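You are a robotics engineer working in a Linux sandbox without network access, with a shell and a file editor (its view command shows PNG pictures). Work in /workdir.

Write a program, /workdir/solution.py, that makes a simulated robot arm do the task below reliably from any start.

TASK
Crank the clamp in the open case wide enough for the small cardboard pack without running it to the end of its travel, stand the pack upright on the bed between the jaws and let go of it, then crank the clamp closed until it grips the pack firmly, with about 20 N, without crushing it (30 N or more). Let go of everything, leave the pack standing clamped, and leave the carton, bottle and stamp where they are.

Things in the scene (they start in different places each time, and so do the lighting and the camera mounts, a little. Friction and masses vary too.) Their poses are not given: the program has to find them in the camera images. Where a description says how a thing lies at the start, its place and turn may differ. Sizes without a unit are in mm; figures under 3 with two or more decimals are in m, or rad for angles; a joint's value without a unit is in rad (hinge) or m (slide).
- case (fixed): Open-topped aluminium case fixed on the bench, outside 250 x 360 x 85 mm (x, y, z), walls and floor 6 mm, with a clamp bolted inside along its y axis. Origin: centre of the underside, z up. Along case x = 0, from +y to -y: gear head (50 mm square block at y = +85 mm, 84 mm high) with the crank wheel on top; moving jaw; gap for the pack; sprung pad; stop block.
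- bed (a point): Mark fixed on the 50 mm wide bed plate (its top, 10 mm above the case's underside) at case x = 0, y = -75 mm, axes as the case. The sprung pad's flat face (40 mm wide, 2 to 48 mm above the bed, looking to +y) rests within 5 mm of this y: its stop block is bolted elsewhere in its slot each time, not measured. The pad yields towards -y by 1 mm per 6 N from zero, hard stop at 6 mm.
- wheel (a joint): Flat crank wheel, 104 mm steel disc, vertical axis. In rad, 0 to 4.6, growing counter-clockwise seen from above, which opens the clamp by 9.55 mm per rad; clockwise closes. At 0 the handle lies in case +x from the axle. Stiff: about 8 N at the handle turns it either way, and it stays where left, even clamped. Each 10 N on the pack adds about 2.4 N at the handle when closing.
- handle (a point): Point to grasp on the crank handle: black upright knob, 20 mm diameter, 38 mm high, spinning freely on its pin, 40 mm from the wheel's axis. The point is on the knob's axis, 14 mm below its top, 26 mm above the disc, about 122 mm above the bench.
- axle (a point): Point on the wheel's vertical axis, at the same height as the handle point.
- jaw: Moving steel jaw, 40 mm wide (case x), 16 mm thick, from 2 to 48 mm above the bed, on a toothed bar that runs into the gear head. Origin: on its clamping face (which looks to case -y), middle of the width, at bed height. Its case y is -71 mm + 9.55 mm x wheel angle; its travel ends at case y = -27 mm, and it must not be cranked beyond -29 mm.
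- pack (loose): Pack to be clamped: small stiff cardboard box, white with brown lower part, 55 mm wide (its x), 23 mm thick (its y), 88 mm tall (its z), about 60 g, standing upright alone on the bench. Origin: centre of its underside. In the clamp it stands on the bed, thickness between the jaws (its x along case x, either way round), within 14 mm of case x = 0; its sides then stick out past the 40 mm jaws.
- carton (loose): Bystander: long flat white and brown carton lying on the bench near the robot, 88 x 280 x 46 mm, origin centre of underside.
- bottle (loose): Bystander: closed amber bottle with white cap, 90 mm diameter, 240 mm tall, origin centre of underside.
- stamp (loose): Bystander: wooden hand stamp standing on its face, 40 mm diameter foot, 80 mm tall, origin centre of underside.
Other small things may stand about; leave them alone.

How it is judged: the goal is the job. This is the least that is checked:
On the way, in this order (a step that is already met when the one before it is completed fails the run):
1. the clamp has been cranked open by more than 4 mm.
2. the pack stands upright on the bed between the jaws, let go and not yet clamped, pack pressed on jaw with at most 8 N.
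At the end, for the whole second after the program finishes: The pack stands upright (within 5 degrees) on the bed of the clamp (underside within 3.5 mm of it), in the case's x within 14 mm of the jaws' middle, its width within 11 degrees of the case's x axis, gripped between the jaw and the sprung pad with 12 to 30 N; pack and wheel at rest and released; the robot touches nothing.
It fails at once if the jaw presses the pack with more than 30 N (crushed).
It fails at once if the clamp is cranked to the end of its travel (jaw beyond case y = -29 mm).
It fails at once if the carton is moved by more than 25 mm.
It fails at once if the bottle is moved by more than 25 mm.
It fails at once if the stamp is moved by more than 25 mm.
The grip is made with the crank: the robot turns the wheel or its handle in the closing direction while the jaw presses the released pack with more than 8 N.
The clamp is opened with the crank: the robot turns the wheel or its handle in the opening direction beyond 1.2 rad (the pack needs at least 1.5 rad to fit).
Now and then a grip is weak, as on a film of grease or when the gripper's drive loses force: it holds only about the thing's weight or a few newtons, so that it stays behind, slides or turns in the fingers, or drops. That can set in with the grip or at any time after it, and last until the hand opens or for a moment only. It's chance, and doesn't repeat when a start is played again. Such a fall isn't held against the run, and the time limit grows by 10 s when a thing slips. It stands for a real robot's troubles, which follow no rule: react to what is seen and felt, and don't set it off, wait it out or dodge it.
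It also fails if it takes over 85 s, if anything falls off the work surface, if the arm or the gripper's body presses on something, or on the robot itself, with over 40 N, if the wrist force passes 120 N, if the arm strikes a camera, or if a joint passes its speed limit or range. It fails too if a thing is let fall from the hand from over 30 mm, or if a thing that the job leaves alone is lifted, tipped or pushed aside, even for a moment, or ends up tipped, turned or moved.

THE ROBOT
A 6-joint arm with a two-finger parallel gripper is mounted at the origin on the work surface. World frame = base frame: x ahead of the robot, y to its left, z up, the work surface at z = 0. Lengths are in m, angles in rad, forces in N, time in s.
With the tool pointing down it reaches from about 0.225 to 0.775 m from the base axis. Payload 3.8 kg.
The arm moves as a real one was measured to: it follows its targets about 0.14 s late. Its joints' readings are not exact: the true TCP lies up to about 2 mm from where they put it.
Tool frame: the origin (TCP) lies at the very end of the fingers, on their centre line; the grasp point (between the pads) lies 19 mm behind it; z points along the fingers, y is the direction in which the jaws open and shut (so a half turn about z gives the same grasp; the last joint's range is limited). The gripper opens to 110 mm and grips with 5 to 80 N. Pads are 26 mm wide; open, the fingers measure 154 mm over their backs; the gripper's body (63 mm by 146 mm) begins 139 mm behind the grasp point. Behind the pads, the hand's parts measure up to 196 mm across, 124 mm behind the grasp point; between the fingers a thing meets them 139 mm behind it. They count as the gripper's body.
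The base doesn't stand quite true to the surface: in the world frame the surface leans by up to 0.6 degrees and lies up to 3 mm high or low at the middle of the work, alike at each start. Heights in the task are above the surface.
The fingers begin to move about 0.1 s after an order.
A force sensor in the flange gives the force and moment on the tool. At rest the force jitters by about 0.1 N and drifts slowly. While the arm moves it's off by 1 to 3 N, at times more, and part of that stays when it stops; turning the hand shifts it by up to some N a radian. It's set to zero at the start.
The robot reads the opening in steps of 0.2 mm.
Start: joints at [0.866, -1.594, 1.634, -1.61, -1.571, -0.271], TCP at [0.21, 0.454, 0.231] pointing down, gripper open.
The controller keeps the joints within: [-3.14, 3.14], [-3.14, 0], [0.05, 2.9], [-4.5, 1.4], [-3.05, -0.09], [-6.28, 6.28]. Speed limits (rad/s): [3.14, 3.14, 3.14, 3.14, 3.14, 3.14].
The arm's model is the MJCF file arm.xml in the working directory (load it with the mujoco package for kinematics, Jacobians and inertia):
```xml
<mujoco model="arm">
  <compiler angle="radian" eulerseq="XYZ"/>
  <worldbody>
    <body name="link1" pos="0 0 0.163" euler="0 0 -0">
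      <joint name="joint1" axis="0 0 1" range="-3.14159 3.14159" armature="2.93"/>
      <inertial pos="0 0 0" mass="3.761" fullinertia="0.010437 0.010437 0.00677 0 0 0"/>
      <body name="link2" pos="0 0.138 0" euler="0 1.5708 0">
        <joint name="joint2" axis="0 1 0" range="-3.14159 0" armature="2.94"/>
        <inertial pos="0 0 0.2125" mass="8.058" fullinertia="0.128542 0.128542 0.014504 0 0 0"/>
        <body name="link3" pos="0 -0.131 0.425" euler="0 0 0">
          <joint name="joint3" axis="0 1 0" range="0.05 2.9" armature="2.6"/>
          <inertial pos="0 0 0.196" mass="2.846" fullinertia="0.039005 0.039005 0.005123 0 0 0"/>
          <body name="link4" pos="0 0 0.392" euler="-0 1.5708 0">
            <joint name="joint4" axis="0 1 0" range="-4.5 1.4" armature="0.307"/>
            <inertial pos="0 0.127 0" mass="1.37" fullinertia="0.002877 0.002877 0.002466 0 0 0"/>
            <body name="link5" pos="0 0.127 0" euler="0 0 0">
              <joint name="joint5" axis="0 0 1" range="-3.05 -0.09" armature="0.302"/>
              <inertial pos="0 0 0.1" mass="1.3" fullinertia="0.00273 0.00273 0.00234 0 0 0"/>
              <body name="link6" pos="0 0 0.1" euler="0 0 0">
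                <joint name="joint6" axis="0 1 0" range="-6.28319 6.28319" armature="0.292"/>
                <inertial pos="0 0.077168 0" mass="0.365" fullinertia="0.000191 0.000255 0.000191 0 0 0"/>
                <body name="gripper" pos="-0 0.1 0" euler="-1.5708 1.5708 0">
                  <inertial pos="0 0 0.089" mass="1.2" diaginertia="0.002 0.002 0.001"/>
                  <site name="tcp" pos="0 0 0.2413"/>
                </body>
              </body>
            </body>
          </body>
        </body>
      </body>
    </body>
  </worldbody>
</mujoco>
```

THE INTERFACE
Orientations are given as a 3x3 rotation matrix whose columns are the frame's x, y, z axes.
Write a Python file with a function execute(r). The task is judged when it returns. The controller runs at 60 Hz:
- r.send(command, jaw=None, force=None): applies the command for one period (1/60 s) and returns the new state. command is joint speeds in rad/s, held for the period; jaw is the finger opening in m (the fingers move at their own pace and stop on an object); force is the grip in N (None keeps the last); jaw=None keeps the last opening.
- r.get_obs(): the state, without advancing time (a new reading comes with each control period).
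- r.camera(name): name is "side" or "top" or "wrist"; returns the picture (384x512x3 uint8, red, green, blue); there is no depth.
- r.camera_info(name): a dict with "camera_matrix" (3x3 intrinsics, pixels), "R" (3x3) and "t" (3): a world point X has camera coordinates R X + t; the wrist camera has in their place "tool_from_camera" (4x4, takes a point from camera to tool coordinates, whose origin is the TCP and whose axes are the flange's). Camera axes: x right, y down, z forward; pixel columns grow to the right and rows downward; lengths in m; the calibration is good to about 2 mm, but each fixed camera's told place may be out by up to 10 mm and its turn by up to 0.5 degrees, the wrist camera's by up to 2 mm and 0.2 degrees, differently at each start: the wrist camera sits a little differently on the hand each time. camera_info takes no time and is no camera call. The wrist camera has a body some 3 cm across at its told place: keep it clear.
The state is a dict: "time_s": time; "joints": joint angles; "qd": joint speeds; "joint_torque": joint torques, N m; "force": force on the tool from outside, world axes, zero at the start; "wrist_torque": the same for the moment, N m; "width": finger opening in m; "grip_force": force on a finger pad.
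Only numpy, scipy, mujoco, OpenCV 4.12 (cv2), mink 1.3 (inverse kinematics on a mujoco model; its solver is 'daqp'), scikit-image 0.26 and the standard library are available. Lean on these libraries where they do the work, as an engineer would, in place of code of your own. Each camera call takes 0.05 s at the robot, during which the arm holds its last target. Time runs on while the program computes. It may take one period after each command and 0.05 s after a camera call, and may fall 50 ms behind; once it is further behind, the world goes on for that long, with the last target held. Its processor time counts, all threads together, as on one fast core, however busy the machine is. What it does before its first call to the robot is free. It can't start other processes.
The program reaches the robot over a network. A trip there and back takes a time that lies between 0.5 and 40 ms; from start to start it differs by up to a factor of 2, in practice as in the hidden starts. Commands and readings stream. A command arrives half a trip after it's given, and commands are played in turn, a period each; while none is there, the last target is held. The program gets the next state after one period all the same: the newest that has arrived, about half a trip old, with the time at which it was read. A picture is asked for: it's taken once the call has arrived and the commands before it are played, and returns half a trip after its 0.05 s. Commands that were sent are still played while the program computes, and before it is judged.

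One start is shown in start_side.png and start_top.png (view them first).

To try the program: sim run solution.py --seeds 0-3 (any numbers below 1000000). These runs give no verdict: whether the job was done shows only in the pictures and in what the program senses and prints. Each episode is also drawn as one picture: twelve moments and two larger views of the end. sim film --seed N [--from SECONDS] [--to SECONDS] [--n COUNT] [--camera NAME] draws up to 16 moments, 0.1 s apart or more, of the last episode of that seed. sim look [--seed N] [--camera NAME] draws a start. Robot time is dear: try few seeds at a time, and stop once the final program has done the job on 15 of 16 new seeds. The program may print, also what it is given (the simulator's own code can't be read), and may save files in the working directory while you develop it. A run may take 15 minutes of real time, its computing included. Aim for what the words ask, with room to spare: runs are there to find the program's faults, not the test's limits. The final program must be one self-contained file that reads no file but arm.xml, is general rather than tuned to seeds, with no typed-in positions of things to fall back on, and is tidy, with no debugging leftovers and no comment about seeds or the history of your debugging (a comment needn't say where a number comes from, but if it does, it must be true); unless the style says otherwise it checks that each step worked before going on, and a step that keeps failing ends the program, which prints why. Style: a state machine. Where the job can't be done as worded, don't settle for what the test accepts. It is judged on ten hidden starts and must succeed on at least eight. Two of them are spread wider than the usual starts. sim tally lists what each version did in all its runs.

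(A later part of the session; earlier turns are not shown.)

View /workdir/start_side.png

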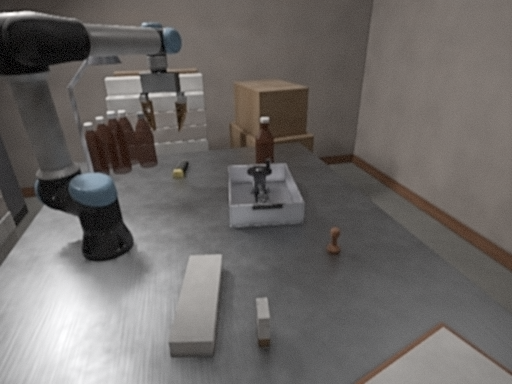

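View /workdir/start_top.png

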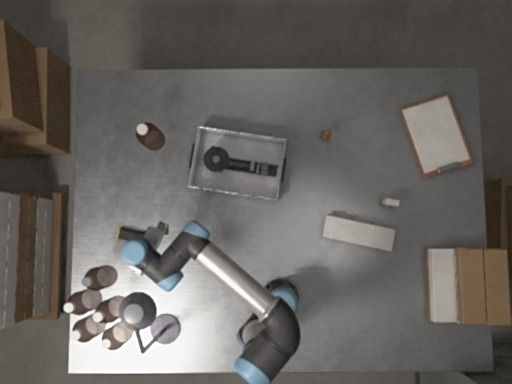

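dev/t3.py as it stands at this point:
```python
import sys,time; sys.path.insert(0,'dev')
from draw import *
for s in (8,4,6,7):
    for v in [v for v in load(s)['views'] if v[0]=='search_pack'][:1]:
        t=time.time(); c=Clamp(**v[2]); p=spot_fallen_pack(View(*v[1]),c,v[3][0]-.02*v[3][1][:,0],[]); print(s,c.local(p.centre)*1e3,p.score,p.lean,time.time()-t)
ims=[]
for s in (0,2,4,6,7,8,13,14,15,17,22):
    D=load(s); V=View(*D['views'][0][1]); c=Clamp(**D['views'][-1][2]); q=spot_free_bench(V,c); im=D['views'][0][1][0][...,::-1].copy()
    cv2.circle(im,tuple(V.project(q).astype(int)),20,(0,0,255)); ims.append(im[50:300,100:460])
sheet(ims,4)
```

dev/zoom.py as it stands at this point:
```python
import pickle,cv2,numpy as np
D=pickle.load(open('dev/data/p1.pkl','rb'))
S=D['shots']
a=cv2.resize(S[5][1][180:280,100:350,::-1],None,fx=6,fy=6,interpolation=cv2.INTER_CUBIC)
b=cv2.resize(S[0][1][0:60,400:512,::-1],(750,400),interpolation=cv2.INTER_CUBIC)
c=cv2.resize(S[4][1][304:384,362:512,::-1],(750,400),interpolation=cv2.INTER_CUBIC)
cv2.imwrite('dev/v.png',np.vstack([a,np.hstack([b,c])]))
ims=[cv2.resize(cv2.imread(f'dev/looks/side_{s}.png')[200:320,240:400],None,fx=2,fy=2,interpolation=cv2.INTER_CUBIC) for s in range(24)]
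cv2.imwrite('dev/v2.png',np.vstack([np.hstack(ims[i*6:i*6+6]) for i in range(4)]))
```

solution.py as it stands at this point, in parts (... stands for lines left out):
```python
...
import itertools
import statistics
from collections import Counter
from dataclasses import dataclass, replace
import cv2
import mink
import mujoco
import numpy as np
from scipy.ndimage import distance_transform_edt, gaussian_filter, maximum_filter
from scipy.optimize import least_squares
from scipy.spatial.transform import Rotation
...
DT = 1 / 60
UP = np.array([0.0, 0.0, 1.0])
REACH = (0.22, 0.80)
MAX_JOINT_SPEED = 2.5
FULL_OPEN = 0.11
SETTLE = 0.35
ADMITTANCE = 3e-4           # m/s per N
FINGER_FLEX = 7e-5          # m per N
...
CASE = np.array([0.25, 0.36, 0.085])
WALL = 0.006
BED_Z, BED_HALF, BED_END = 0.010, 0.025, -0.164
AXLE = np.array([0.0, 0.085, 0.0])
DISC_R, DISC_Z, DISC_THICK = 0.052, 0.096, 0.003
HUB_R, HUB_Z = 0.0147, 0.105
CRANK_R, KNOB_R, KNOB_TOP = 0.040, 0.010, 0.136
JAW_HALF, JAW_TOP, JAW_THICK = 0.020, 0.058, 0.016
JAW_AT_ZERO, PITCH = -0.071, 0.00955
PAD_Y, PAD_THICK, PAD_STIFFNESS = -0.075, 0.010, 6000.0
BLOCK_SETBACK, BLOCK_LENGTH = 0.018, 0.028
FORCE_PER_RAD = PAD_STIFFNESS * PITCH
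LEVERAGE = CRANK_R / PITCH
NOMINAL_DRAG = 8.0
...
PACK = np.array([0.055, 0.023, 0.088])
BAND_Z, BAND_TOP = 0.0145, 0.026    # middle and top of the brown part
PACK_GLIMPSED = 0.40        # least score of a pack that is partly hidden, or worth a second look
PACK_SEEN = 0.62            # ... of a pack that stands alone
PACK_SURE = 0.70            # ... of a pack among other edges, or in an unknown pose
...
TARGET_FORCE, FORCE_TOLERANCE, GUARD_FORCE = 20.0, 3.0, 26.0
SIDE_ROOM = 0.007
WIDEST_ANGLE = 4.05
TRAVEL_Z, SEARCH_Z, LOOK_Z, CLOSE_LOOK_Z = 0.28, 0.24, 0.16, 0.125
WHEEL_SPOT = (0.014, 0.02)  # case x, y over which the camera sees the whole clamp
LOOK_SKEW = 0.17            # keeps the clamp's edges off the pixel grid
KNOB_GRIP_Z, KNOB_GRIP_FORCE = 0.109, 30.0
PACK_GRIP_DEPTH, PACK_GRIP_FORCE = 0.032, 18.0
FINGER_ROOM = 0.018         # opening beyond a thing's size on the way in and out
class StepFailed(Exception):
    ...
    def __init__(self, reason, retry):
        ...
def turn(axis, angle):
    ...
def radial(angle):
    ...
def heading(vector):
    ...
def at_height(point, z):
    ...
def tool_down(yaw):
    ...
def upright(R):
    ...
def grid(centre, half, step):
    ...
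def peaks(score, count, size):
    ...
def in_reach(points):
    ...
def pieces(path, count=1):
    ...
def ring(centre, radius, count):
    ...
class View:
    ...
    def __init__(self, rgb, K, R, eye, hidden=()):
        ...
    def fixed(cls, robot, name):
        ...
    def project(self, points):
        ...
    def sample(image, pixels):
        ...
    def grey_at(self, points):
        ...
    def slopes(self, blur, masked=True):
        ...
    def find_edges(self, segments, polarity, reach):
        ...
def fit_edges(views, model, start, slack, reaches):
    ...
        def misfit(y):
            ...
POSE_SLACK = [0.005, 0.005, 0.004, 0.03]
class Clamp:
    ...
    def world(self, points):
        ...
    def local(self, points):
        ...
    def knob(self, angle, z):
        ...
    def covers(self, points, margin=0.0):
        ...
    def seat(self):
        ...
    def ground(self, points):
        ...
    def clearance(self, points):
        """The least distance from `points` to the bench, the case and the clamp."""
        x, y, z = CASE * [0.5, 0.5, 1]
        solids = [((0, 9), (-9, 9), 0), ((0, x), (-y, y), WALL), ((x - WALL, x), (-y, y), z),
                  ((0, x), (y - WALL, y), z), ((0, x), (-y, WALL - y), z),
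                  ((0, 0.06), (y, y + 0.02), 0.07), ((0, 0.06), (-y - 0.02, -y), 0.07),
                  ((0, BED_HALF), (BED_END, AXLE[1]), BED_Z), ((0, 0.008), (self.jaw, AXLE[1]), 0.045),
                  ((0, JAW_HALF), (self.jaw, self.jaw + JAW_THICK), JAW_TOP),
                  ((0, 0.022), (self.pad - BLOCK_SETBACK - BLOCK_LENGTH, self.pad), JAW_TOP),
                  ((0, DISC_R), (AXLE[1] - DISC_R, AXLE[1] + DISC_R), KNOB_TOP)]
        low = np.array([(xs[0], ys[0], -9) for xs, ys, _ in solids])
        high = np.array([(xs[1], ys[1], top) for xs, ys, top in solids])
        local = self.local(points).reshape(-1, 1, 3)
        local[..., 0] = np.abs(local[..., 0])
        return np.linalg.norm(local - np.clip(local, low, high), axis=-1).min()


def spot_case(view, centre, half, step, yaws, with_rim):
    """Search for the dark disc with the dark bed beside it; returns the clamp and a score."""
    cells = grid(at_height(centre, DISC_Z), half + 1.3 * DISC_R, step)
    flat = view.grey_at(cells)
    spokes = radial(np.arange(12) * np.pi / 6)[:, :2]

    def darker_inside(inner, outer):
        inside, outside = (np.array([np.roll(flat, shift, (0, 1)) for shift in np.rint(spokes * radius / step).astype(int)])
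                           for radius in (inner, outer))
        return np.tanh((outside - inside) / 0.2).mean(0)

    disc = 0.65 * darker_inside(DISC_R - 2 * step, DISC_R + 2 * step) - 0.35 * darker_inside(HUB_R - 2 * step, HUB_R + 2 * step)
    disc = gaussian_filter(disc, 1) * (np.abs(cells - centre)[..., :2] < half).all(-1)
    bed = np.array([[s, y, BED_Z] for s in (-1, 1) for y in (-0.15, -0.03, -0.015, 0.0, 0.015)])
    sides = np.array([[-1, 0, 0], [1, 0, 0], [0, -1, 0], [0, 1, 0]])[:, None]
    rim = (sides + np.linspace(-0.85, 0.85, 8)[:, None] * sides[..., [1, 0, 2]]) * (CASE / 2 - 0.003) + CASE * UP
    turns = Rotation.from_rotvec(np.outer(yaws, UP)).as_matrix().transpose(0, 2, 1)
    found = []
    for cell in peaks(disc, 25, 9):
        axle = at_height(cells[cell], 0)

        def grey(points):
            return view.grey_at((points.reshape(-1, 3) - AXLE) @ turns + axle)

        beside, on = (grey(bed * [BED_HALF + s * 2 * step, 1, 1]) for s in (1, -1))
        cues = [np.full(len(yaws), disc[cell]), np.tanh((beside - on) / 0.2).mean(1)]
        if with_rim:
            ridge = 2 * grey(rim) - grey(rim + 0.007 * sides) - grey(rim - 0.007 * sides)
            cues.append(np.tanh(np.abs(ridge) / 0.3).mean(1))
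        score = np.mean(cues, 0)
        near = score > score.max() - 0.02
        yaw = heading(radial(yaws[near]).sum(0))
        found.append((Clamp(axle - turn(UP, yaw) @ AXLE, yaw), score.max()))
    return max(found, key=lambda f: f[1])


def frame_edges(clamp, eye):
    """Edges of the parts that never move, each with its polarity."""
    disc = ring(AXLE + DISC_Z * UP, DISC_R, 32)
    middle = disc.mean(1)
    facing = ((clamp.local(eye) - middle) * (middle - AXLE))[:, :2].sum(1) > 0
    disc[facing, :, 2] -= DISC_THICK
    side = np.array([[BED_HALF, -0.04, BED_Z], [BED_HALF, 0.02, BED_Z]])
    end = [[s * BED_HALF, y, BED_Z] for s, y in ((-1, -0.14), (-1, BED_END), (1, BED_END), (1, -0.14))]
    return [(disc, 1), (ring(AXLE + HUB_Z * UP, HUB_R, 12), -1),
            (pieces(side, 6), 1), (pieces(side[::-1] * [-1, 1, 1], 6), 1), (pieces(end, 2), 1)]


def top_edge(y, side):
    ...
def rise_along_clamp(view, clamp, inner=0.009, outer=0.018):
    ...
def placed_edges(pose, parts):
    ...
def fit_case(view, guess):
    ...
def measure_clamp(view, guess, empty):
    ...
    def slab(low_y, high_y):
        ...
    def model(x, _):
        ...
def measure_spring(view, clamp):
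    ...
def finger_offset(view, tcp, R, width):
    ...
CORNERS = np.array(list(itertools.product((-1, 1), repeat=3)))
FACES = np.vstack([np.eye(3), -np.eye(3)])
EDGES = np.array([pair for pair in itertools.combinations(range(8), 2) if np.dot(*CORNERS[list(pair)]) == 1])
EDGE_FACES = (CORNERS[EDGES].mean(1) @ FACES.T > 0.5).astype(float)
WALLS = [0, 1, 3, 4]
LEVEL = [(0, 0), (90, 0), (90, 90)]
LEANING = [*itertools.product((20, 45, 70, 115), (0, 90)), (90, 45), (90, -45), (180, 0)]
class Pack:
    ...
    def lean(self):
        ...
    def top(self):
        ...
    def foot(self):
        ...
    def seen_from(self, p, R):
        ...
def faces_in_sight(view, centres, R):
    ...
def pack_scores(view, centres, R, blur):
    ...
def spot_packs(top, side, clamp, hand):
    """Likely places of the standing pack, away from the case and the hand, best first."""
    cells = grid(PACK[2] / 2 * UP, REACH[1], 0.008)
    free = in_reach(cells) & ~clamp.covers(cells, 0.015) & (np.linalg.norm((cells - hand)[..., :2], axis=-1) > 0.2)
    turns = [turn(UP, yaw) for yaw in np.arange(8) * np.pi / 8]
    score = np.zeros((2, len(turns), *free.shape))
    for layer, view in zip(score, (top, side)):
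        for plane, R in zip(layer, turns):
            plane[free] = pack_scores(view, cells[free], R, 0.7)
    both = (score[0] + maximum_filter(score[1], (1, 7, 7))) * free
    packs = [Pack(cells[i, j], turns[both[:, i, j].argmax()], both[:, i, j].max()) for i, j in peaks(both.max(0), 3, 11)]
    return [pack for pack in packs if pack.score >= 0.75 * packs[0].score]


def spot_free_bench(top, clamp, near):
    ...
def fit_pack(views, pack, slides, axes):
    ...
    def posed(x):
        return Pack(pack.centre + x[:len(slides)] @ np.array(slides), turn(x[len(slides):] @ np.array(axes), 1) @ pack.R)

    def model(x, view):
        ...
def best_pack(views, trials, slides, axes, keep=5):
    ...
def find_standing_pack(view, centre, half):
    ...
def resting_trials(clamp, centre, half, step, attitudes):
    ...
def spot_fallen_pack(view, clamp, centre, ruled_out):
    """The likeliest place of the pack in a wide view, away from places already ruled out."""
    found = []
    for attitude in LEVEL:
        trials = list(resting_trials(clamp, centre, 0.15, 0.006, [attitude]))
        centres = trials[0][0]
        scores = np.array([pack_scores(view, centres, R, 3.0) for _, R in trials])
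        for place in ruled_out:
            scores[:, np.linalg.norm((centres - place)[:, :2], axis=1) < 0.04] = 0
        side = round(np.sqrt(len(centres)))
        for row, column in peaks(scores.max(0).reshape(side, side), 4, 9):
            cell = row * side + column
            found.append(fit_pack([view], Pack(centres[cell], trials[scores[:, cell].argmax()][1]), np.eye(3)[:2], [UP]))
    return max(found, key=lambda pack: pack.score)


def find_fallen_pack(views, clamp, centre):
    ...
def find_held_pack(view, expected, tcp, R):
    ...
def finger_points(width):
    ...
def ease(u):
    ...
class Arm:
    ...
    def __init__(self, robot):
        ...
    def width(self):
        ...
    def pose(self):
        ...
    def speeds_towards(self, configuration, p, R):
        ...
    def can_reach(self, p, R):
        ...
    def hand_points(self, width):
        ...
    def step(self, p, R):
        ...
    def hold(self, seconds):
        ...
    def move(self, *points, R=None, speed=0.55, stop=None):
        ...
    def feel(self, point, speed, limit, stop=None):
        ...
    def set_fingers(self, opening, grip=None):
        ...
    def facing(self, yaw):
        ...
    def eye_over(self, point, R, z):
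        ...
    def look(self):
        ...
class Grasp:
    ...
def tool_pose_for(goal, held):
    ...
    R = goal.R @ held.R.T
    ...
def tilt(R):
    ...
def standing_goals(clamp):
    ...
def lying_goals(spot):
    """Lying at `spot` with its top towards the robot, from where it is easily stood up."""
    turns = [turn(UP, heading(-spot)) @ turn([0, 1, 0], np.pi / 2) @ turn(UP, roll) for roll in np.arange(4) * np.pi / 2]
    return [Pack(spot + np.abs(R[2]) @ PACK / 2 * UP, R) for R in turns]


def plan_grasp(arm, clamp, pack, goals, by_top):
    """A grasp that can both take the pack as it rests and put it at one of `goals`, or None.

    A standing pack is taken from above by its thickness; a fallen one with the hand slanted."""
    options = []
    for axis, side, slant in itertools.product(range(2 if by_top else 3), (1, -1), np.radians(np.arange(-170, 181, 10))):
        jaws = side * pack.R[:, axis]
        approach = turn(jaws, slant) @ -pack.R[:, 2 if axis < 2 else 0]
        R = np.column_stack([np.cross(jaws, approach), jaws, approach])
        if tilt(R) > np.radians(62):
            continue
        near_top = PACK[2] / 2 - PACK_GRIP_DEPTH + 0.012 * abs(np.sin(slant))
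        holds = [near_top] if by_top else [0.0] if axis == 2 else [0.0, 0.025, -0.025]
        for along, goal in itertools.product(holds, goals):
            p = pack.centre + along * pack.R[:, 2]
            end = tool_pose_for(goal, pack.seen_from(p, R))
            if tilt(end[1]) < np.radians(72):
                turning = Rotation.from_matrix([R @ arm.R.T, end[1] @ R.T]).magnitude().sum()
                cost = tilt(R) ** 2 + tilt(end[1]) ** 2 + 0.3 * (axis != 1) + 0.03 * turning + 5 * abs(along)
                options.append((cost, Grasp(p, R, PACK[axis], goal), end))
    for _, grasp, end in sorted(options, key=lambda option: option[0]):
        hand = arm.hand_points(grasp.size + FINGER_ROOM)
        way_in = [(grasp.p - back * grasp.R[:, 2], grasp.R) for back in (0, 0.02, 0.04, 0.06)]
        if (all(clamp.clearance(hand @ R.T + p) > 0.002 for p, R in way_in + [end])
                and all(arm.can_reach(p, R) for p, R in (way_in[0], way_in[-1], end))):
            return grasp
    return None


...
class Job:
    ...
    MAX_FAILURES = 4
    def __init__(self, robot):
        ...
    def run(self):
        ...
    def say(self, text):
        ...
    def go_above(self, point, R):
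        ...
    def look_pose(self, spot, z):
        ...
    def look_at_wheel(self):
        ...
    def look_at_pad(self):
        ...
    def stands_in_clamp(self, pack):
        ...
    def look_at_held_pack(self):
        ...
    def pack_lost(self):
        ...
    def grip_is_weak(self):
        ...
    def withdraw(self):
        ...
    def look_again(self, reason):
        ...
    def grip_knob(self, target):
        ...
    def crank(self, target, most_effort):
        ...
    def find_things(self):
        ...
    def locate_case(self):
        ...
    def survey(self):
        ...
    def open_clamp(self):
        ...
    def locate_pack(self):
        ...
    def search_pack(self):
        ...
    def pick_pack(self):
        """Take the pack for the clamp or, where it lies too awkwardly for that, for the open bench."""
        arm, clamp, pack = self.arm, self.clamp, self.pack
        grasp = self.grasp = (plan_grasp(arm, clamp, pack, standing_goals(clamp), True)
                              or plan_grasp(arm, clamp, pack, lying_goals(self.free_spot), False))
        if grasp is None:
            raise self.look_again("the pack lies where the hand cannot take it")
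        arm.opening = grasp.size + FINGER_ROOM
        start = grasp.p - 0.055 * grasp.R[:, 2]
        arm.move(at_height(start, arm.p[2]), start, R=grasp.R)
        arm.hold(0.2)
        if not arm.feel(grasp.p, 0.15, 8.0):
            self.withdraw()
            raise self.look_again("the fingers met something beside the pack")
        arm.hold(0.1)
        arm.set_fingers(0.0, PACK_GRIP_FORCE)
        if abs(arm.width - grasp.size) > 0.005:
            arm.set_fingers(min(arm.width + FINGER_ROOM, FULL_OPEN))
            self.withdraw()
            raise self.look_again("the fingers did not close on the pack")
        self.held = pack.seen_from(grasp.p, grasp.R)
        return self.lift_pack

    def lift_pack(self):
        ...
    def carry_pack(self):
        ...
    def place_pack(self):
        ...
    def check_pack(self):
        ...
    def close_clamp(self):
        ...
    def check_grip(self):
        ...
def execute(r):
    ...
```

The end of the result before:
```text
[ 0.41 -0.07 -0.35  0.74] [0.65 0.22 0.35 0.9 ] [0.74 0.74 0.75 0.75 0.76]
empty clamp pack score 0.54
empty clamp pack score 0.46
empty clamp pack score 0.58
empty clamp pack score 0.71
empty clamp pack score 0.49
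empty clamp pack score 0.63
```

```bash
cd /workdir; cp dev/solution_dev.py solution.py; python - <<'E'
exec(open('dev/ed.py').read())
sub('''        self.withdraw()
        self.places = [goal]
''','''        lost = self.pack_lost()
        self.withdraw()
        self.places = [goal]
        if lost:
            raise StepFailed("the pack fell from the fingers", self.search_pack)
''')
rep("    def darker_inside","    disc = gaussian_filter(disc, 1)",'''    def around(radius):
        return np.array([np.roll(flat, shift, (0, 1)) for shift in np.rint(spokes * radius / step).astype(int)])

    def darker_inside(radius):
        return np.tanh((around(radius + 2 * step) - around(radius - 2 * step)) / 0.2).mean(0)

    disc = 0.65 * darker_inside(DISC_R) - 0.35 * darker_inside(HUB_R)
''')
sub('"""Search for the dark disc with the dark bed beside it;','"""Search for the dark disc, its bright hub and the dark bed;')
sub('''        solids = [((0, 9)''','''        # Ranges of |x| and y, and the top: bench, floor, walls, carrying handles, then the clamp's parts.
        solids = [((0, 9)''')
sub('''turns[both[:, i, j].argmax()], both[:, i, j].max()) for i, j''','''turns[both[:, i, j].argmax()], both[:, i, j].max())
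             for i, j''')
sub('''        return Pack(pack.centre + x[:len(slides)] @ np.array(slides), turn(x[len(slides):] @ np.array(axes), 1) @ pack.R)
''','''        shift, spin = np.split(x, [len(slides)])
        return Pack(pack.centre + shift @ slides, turn(spin @ axes, 1) @ pack.R)
''')
sub('''            found.append(fit_pack([view], Pack(centres[cell], trials[scores[:, cell].argmax()][1]), np.eye(3)[:2], [UP]))
''','''            _, R = trials[scores[:, cell].argmax()]
            found.append(fit_pack([view], Pack(centres[cell], R), np.eye(3)[:2], [UP]))
''')
sub('''    turns = [turn(UP, heading(-spot)) @ turn([0, 1, 0], np.pi / 2) @ turn(UP, roll) for roll in np.arange(4) * np.pi / 2]
''','''    lying = turn(UP, heading(-spot)) @ turn([0, 1, 0], np.pi / 2)
    turns = [lying @ turn(UP, roll) for roll in np.arange(4) * np.pi / 2]
''')
sub('''    for axis, side, slant in itertools.product(range(2 if by_top else 3), (1, -1), np.radians(np.arange(-170, 181, 10))):
''','''    slants = np.radians(np.arange(-170, 181, 10))
    for axis, side, slant in itertools.product(range(2 if by_top else 3), (1, -1), slants):
''')
sub('''"""Edges of the parts that never move, each with its polarity."""''','''"""Edges that look the same at every wheel angle, each with its polarity."""''')
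save()
E
cp solution.py dev/solution_dev.py; grep -v "# DEV" dev/solution_dev.py > solution.py; awk 'length>120{print FNR": "length}' solution.py; OMP_NUM_THREADS=1 python dev/t3.py 2>&1 | head -4; sim run solution.py --seeds 1000-1003 | tee dev/final.log
```

```text
8 [-159.56 -182.89   11.5 ] 0.9863489190653066 1.5707963267948963 1.2955398559570312
4 [ -2.73 -79.68  21.5 ] 0.9830150206077802 1.5707963267948963 1.3323276042938232
6 [  75.81 -467.64   11.5 ] 1.5014162385635876 1.5707963267948963 1.309542179107666
7 [ -70.49 -358.22   44.  ] 1.1806974141180702 0.0 1.2988450527191162
seed 1000: ran (45.48 s, 1.65 s of it while the program computed)
  peaks (forces smoothed over 0.04 s; joint_speed as a share of its limit): {'wrist_N': 33.86, 'joint_speed': 0.52}
  printed:
      0.0 s  find_things
      3.3 s  locate_case
      3.9 s  survey
      4.7 s  wheel at 0.64 rad, the jaws will meet the pack at 1.65 rad
      4.7 s  open_clamp
     12.3 s  survey
     13.2 s  wheel at 3.12 rad, the jaws will meet the pack at 1.61 rad
     13.2 s  locate_pack
     16.3 s  pick_pack
     18.2 s  lift_pack
     21.0 s  lift_pack failed: the pack slipped on lifting
     21.0 s  locate_pack
     23.4 s  pick_pack
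     25.2 s  lift_pack
     26.0 s  carry_pack
     28.0 s  place_pack
     32.2 s  check_pack
     33.3 s  close_clamp
     41.2 s  survey
     42.7 s  check_grip
     44.1 s  grip 20.3 N (wheel 19.7, pad 25.8, crank 20.3)
     44.1 s  done: the pack stands clamped
seed 1001: ran (38.63 s, 1.2 s of it while the program computed)
  peaks (forces smoothed over 0.04 s; joint_speed as a share of its limit): {'wrist_N': 21.07, 'joint_speed': 0.47}
  printed:
      0.0 s  find_things
      3.2 s  locate_case
      3.8 s  survey
      4.6 s  wheel at 0.37 rad, the jaws will meet the pack at 1.65 rad
      4.6 s  open_clamp
     12.4 s  survey
     13.3 s  wheel at 3.13 rad, the jaws will meet the pack at 1.64 rad
     13.3 s  locate_pack
     16.4 s  pick_pack
     18.3 s  lift_pack
     19.1 s  carry_pack
     21.2 s  place_pack
     25.4 s  check_pack
     26.5 s  close_clamp
     34.3 s  survey
     35.8 s  check_grip
     37.2 s  grip 20.2 N (wheel 20.2, pad 21.9, crank 19.2)
     37.2 s  done: the pack stands clamped
seed 1002: ran (40.13 s, 1.42 s of it while the program computed)
  peaks (forces smoothed over 0.04 s; joint_speed as a share of its limit): {'wrist_N': 13.28, 'joint_speed': 0.56}
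  printed:
      0.0 s  find_things
      2.8 s  locate_case
      3.4 s  survey
      4.2 s  wheel at 0.52 rad, the jaws will meet the pack at 2.04 rad
      4.2 s  open_clamp
     12.2 s  survey
     13.1 s  wheel at 3.53 rad, the jaws will meet the pack at 2.02 rad
     13.1 s  locate_pack
     16.8 s  pick_pack
     18.7 s  lift_pack
     19.5 s  carry_pack
     22.2 s  place_pack
     26.1 s  check_pack
     27.2 s  close_clamp
     35.4 s  survey
     37.3 s  check_grip
     38.7 s  grip 20.1 N (wheel 20.1, pad 23.4, crank 17.8)
     38.7 s  done: the pack stands clamped
seed 1003: ran (38.32 s, 1.27 s of it while the program computed)
  peaks (forces smoothed over 0.04 s; joint_speed as a share of its limit): {'wrist_N': 13.24, 'joint_speed': 0.79}
  printed:
      0.0 s  find_things
      3.0 s  locate_case
      3.5 s  survey
      4.4 s  wheel at 0.78 rad, the jaws will meet the pack at 2.20 rad
      4.4 s  open_clamp
     12.3 s  survey
     13.2 s  wheel at 3.69 rad, the jaws will meet the pack at 2.22 rad
     13.2 s  locate_pack
     15.8 s  pick_pack
     17.7 s  lift_pack
     18.5 s  carry_pack
     20.7 s  place_pack
     24.5 s  check_pack
     25.6 s  close_clamp
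     33.7 s  survey
     35.5 s  check_grip
     36.9 s  grip 17.9 N (wheel 19.8, pad 16.8, crank 17.9)
     36.9 s  done: the pack stands clamped
seed 1000 drawn, picture: /workdir/pics/film_23_1000.png
seed 1001 drawn, picture: /workdir/pics/film_23_1001.png
seed 1002 drawn, picture: /workdir/pics/film_23_1002.png
seed 1003 drawn, picture: /workdir/pics/film_23_1003.png
4 run
```

View /workdir/pics/film_23_1000.png

```bash
cd /workdir; sim run solution.py --seeds 1004-1009 | tee -a dev/final.log | grep -E "^seed|peaks|failed|grip [0-9]|done|giving|Error|Trace"
```

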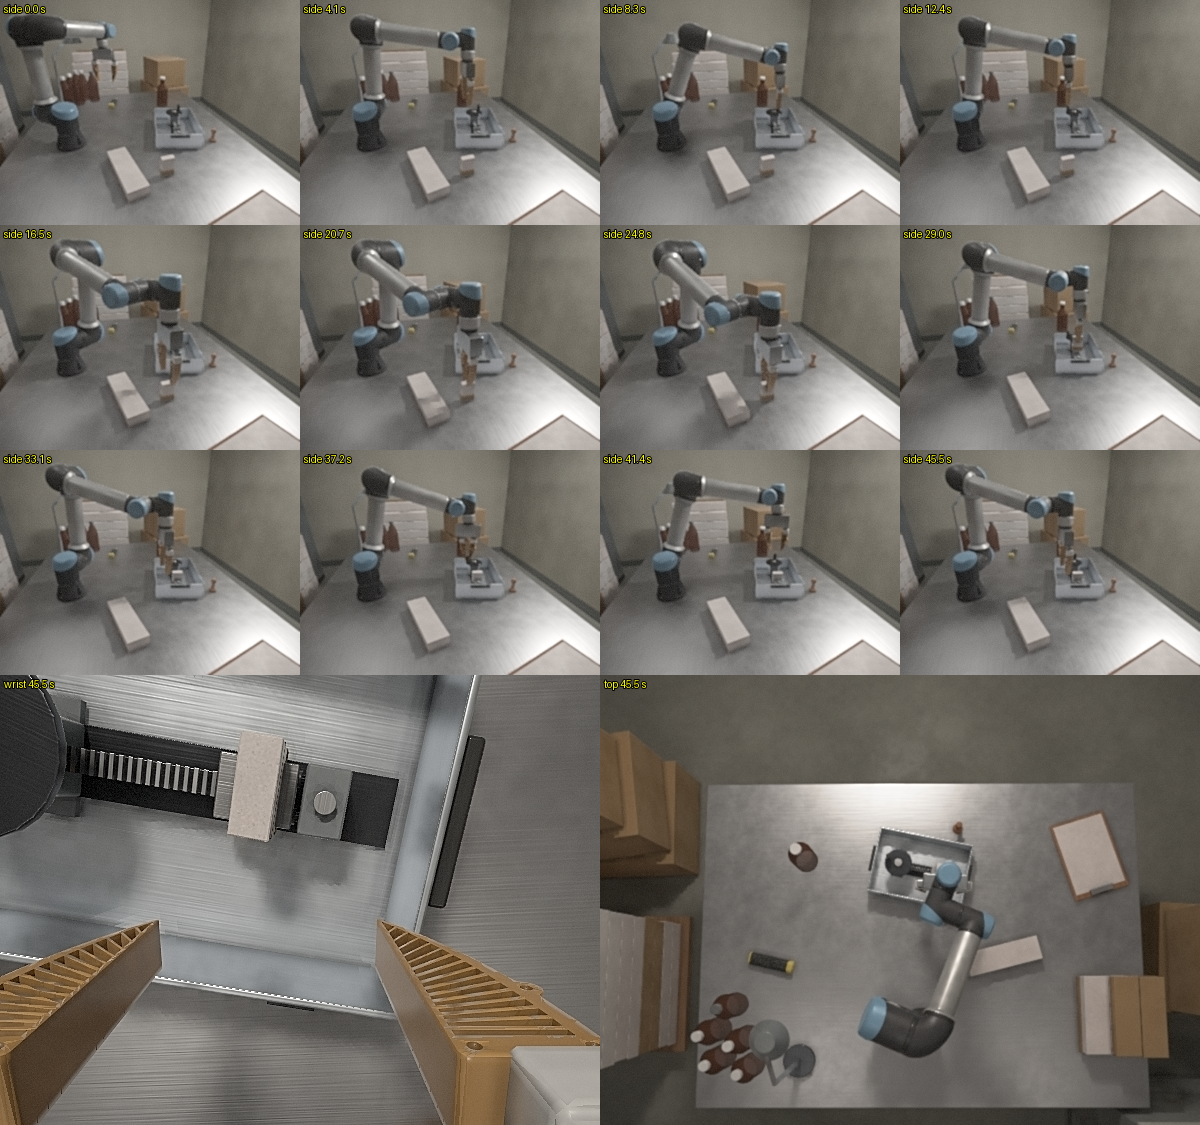

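```text
seed 1004: ran (40.08 s, 1.61 s of it while the program computed)
  peaks (forces smoothed over 0.04 s; joint_speed as a share of its limit): {'wrist_N': 14.0, 'joint_speed': 0.78}
     38.7 s  grip 20.2 N (wheel 20.2, pad 21.9, crank 20.1)
     38.7 s  done: the pack stands clamped
seed 1005: ran (39.87 s, 1.46 s of it while the program computed)
  peaks (forces smoothed over 0.04 s; joint_speed as a share of its limit): {'wrist_N': 13.3, 'joint_speed': 0.76}
     38.5 s  grip 20.1 N (wheel 19.9, pad 20.1, crank 21.4)
     38.5 s  done: the pack stands clamped
seed 1006: ran (38.76 s, 1.33 s of it while the program computed)
  peaks (forces smoothed over 0.04 s; joint_speed as a share of its limit): {'wrist_N': 13.02, 'joint_speed': 0.79}
     37.4 s  grip 20.6 N (wheel 19.8, pad 21.0, crank 20.6)
     37.4 s  done: the pack stands clamped
seed 1007: ran (39.91 s, 1.43 s of it while the program computed)
  peaks (forces smoothed over 0.04 s; joint_speed as a share of its limit): {'wrist_N': 13.28, 'joint_speed': 0.76}
     38.5 s  grip 18.8 N (wheel 20.3, pad 18.6, crank 18.8)
     38.5 s  done: the pack stands clamped
seed 1008: ran (39.85 s, 1.1 s of it while the program computed)
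  peaks (forces smoothed over 0.04 s; joint_speed as a share of its limit): {'wrist_N': 13.48, 'joint_speed': 0.76}
     38.4 s  grip 20.1 N (wheel 20.0, pad 20.1, crank 22.4)
     38.4 s  done: the pack stands clamped
seed 1009: ran (39.67 s, 1.27 s of it while the program computed)
  peaks (forces smoothed over 0.04 s; joint_speed as a share of its limit): {'wrist_N': 13.91, 'joint_speed': 0.57}
     38.3 s  grip 20.4 N (wheel 20.4, pad 20.7, crank 20.1)
     38.3 s  done: the pack stands clamped
seed 1004 drawn, picture: /workdir/pics/film_29_1004.png
seed 1005 drawn, picture: /workdir/pics/film_29_1005.png
seed 1006 drawn, picture: /workdir/pics/film_29_1006.png
seed 1007 drawn, picture: /workdir/pics/film_29_1007.png
seed 1008 drawn, picture: /workdir/pics/film_29_1008.png
seed 1009 drawn, picture: /workdir/pics/film_29_1009.png
```

```bash
cd /workdir; sim run solution.py --seeds 1010-1015 | tee -a dev/final.log | grep -E "^seed.*ran|peaks|failed|grip [0-9]|done|giving|Error|Trace"; python - <<'E'
import cv2,glob,numpy as np
W=[];S=[]
for s in range(1000,1016):
    im=cv2.imread(glob.glob(f'pics/film_*_{s}.png')[0]); w=im[690:890,130:430].copy(); cv2.putText(w,str(s),(5,190),0,.6,(0,255,255),2); W.append(w)
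    a,b=im[60:225,80:260],im[510:675,980:1160]; S.append(cv2.resize(np.hstack([a,b,cv2.absdiff(a,b)*2]),None,fx=.92,fy=.92))
cv2.imwrite('dev/v.png',np.vstack([np.hstack(W[i:i+4]) for i in range(0,16,4)]))
cv2.imwrite('dev/v2.png',np.vstack([np.hstack(S[i:i+4]) for i in range(0,16,4)]))
E
```

View /workdir/dev/v.png

View /workdir/dev/v2.png

```text
seed 1010: ran (39.89 s, 1.03 s of it while the program computed)
  peaks (forces smoothed over 0.04 s; joint_speed as a share of its limit): {'wrist_N': 13.59, 'joint_speed': 0.76}
     38.5 s  grip 20.1 N (wheel 19.9, pad 22.2, crank 20.1)
     38.5 s  done: the pack stands clamped
seed 1011: ran (38.8 s, 1.35 s of it while the program computed)
  peaks (forces smoothed over 0.04 s; joint_speed as a share of its limit): {'wrist_N': 13.43, 'joint_speed': 0.79}
     37.4 s  grip 21.0 N (wheel 19.5, pad 21.0, crank 23.4)
     37.4 s  done: the pack stands clamped
seed 1012: ran (39.23 s, 1.25 s of it while the program computed)
  peaks (forces smoothed over 0.04 s; joint_speed as a share of its limit): {'wrist_N': 13.55, 'joint_speed': 0.74}
     37.9 s  grip 20.7 N (wheel 19.9, pad 20.7, crank 21.0)
     37.9 s  done: the pack stands clamped
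seed 1013: ran (47.0 s, 1.47 s of it while the program computed)
  peaks (forces smoothed over 0.04 s; joint_speed as a share of its limit): {'wrist_N': 13.4, 'joint_speed': 0.52}
     36.5 s  grip 23.3 N (wheel 20.2, pad 24.6, crank 23.3)
     36.5 s  check_grip failed: the grip is not yet right
     45.6 s  grip 21.6 N (wheel 19.8, pad 21.6)
     45.6 s  done: the pack stands clamped
seed 1014: ran (38.33 s, 1.01 s of it while the program computed)
  peaks (forces smoothed over 0.04 s; joint_speed as a share of its limit): {'wrist_N': 18.84, 'joint_speed': 0.65}
     36.9 s  grip 20.4 N (wheel 20.4, pad 20.4, crank 21.5)
     36.9 s  done: the pack stands clamped
seed 1015: ran (38.13 s, 1.05 s of it while the program computed)
  peaks (forces smoothed over 0.04 s; joint_speed as a share of its limit): {'wrist_N': 13.36, 'joint_speed': 0.55}
     36.7 s  grip 20.4 N (wheel 20.4, pad 20.1, crank 21.4)
     36.7 s  done: the pack stands clamped
```

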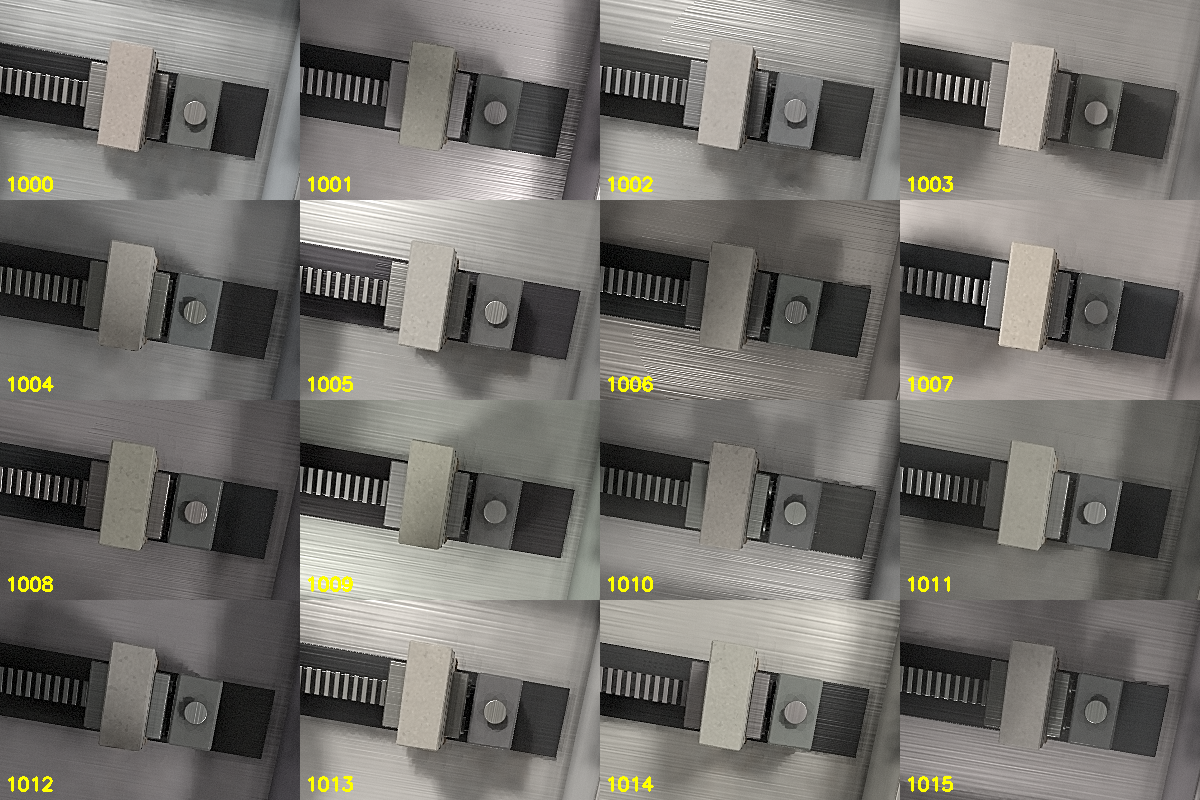

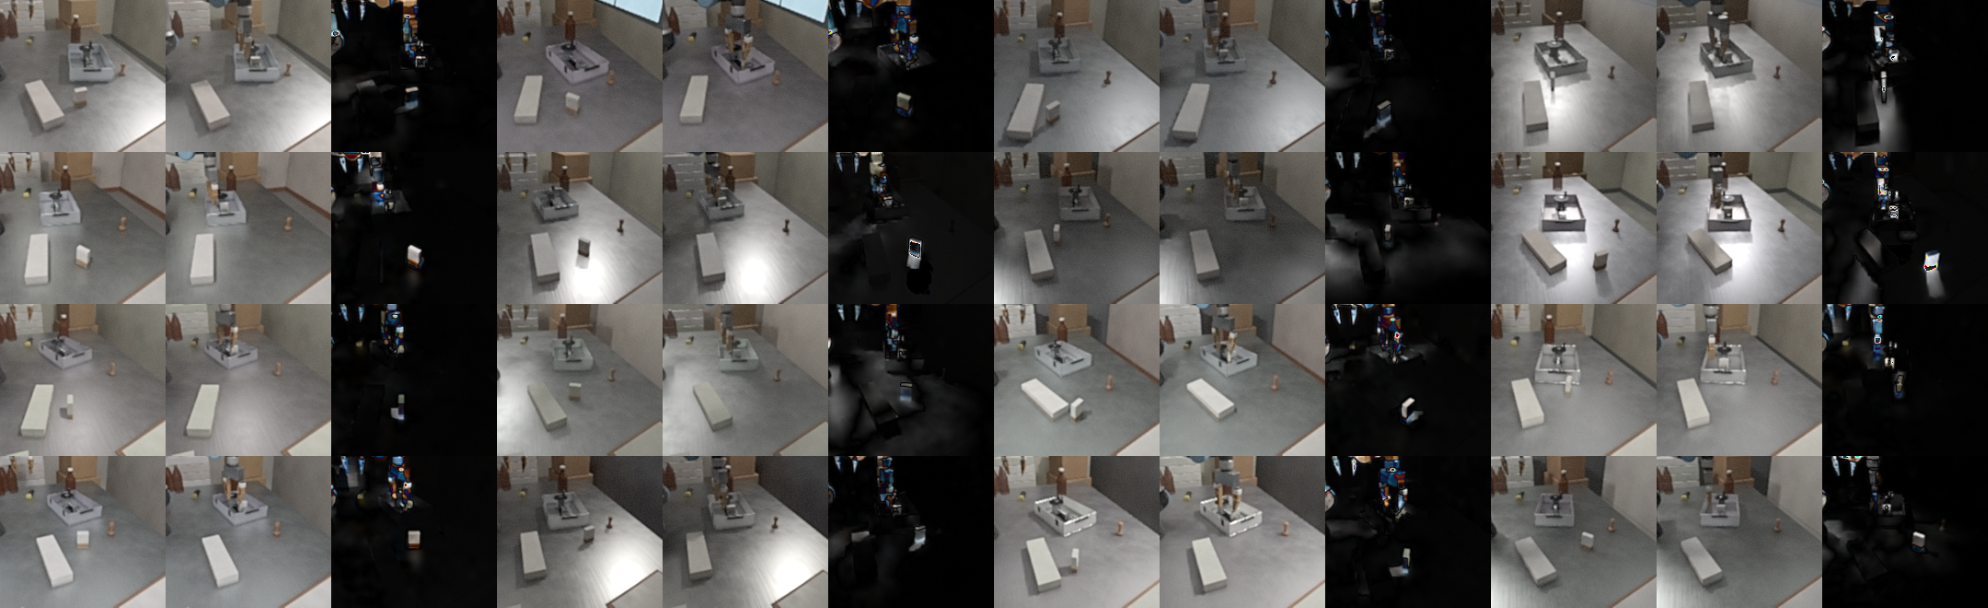

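```bash
cd /workdir; grep -n -i "DEV\b\|seed\|debug\|_crank\b\|pickle\|open(" solution.py; grep -n "print(" solution.py; wc -l solution.py; sim tally; grep -o "wheel at [3-4]\.[0-9]*" dev/final.log | sort | tail -1
```

```text
840:        print(f"{self.arm.state['time_s']:5.1f} s  {text}")
1171 solution.py
version 1, dev/probe0.py: 1 runs, on seeds 0; peak wrist force 0 N, highest fall 0 mm, largest shift of a thing to be left alone 0 mm
version 2, dev/probe1.py: 1 runs, on seeds 0; peak wrist force 3 N, highest fall 0 mm, largest shift of a thing to be left alone 0 mm
version 3, dev/rec.py: 1 runs, on seeds 0; peak wrist force 36 N, highest fall 0 mm, largest shift of a thing to be left alone 0 mm
version 4, dev/rec.py: 4 runs, on seeds 2,13-14,22; peak wrist force 33 N, highest fall 0 mm, largest shift of a thing to be left alone 0 mm
version 5, dev/rec.py: 4 runs, on seeds 2,14-15,17; peak wrist force 31 N, highest fall 0 mm, largest shift of a thing to be left alone 0 mm
version 6, dev/rec.py: 4 runs, on seeds 4,6-8; peak wrist force 14 N, highest fall 39 mm, largest shift of a thing to be left alone 0 mm
version 7, dev/rec.py: 2 runs, on seeds 4,8; peak wrist force 18 N, highest fall 78 mm, largest shift of a thing to be left alone 0 mm
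version 8, dev/rec.py: 2 runs, on seeds 9-10; peak wrist force 18 N, highest fall 67 mm, largest shift of a thing to be left alone 0 mm
version 9, solution.py as it stands: 16 runs, on seeds 1000-1015; peak wrist force 34 N, highest fall 0 mm, largest shift of a thing to be left alone 0 mm
wheel at 3.97
```

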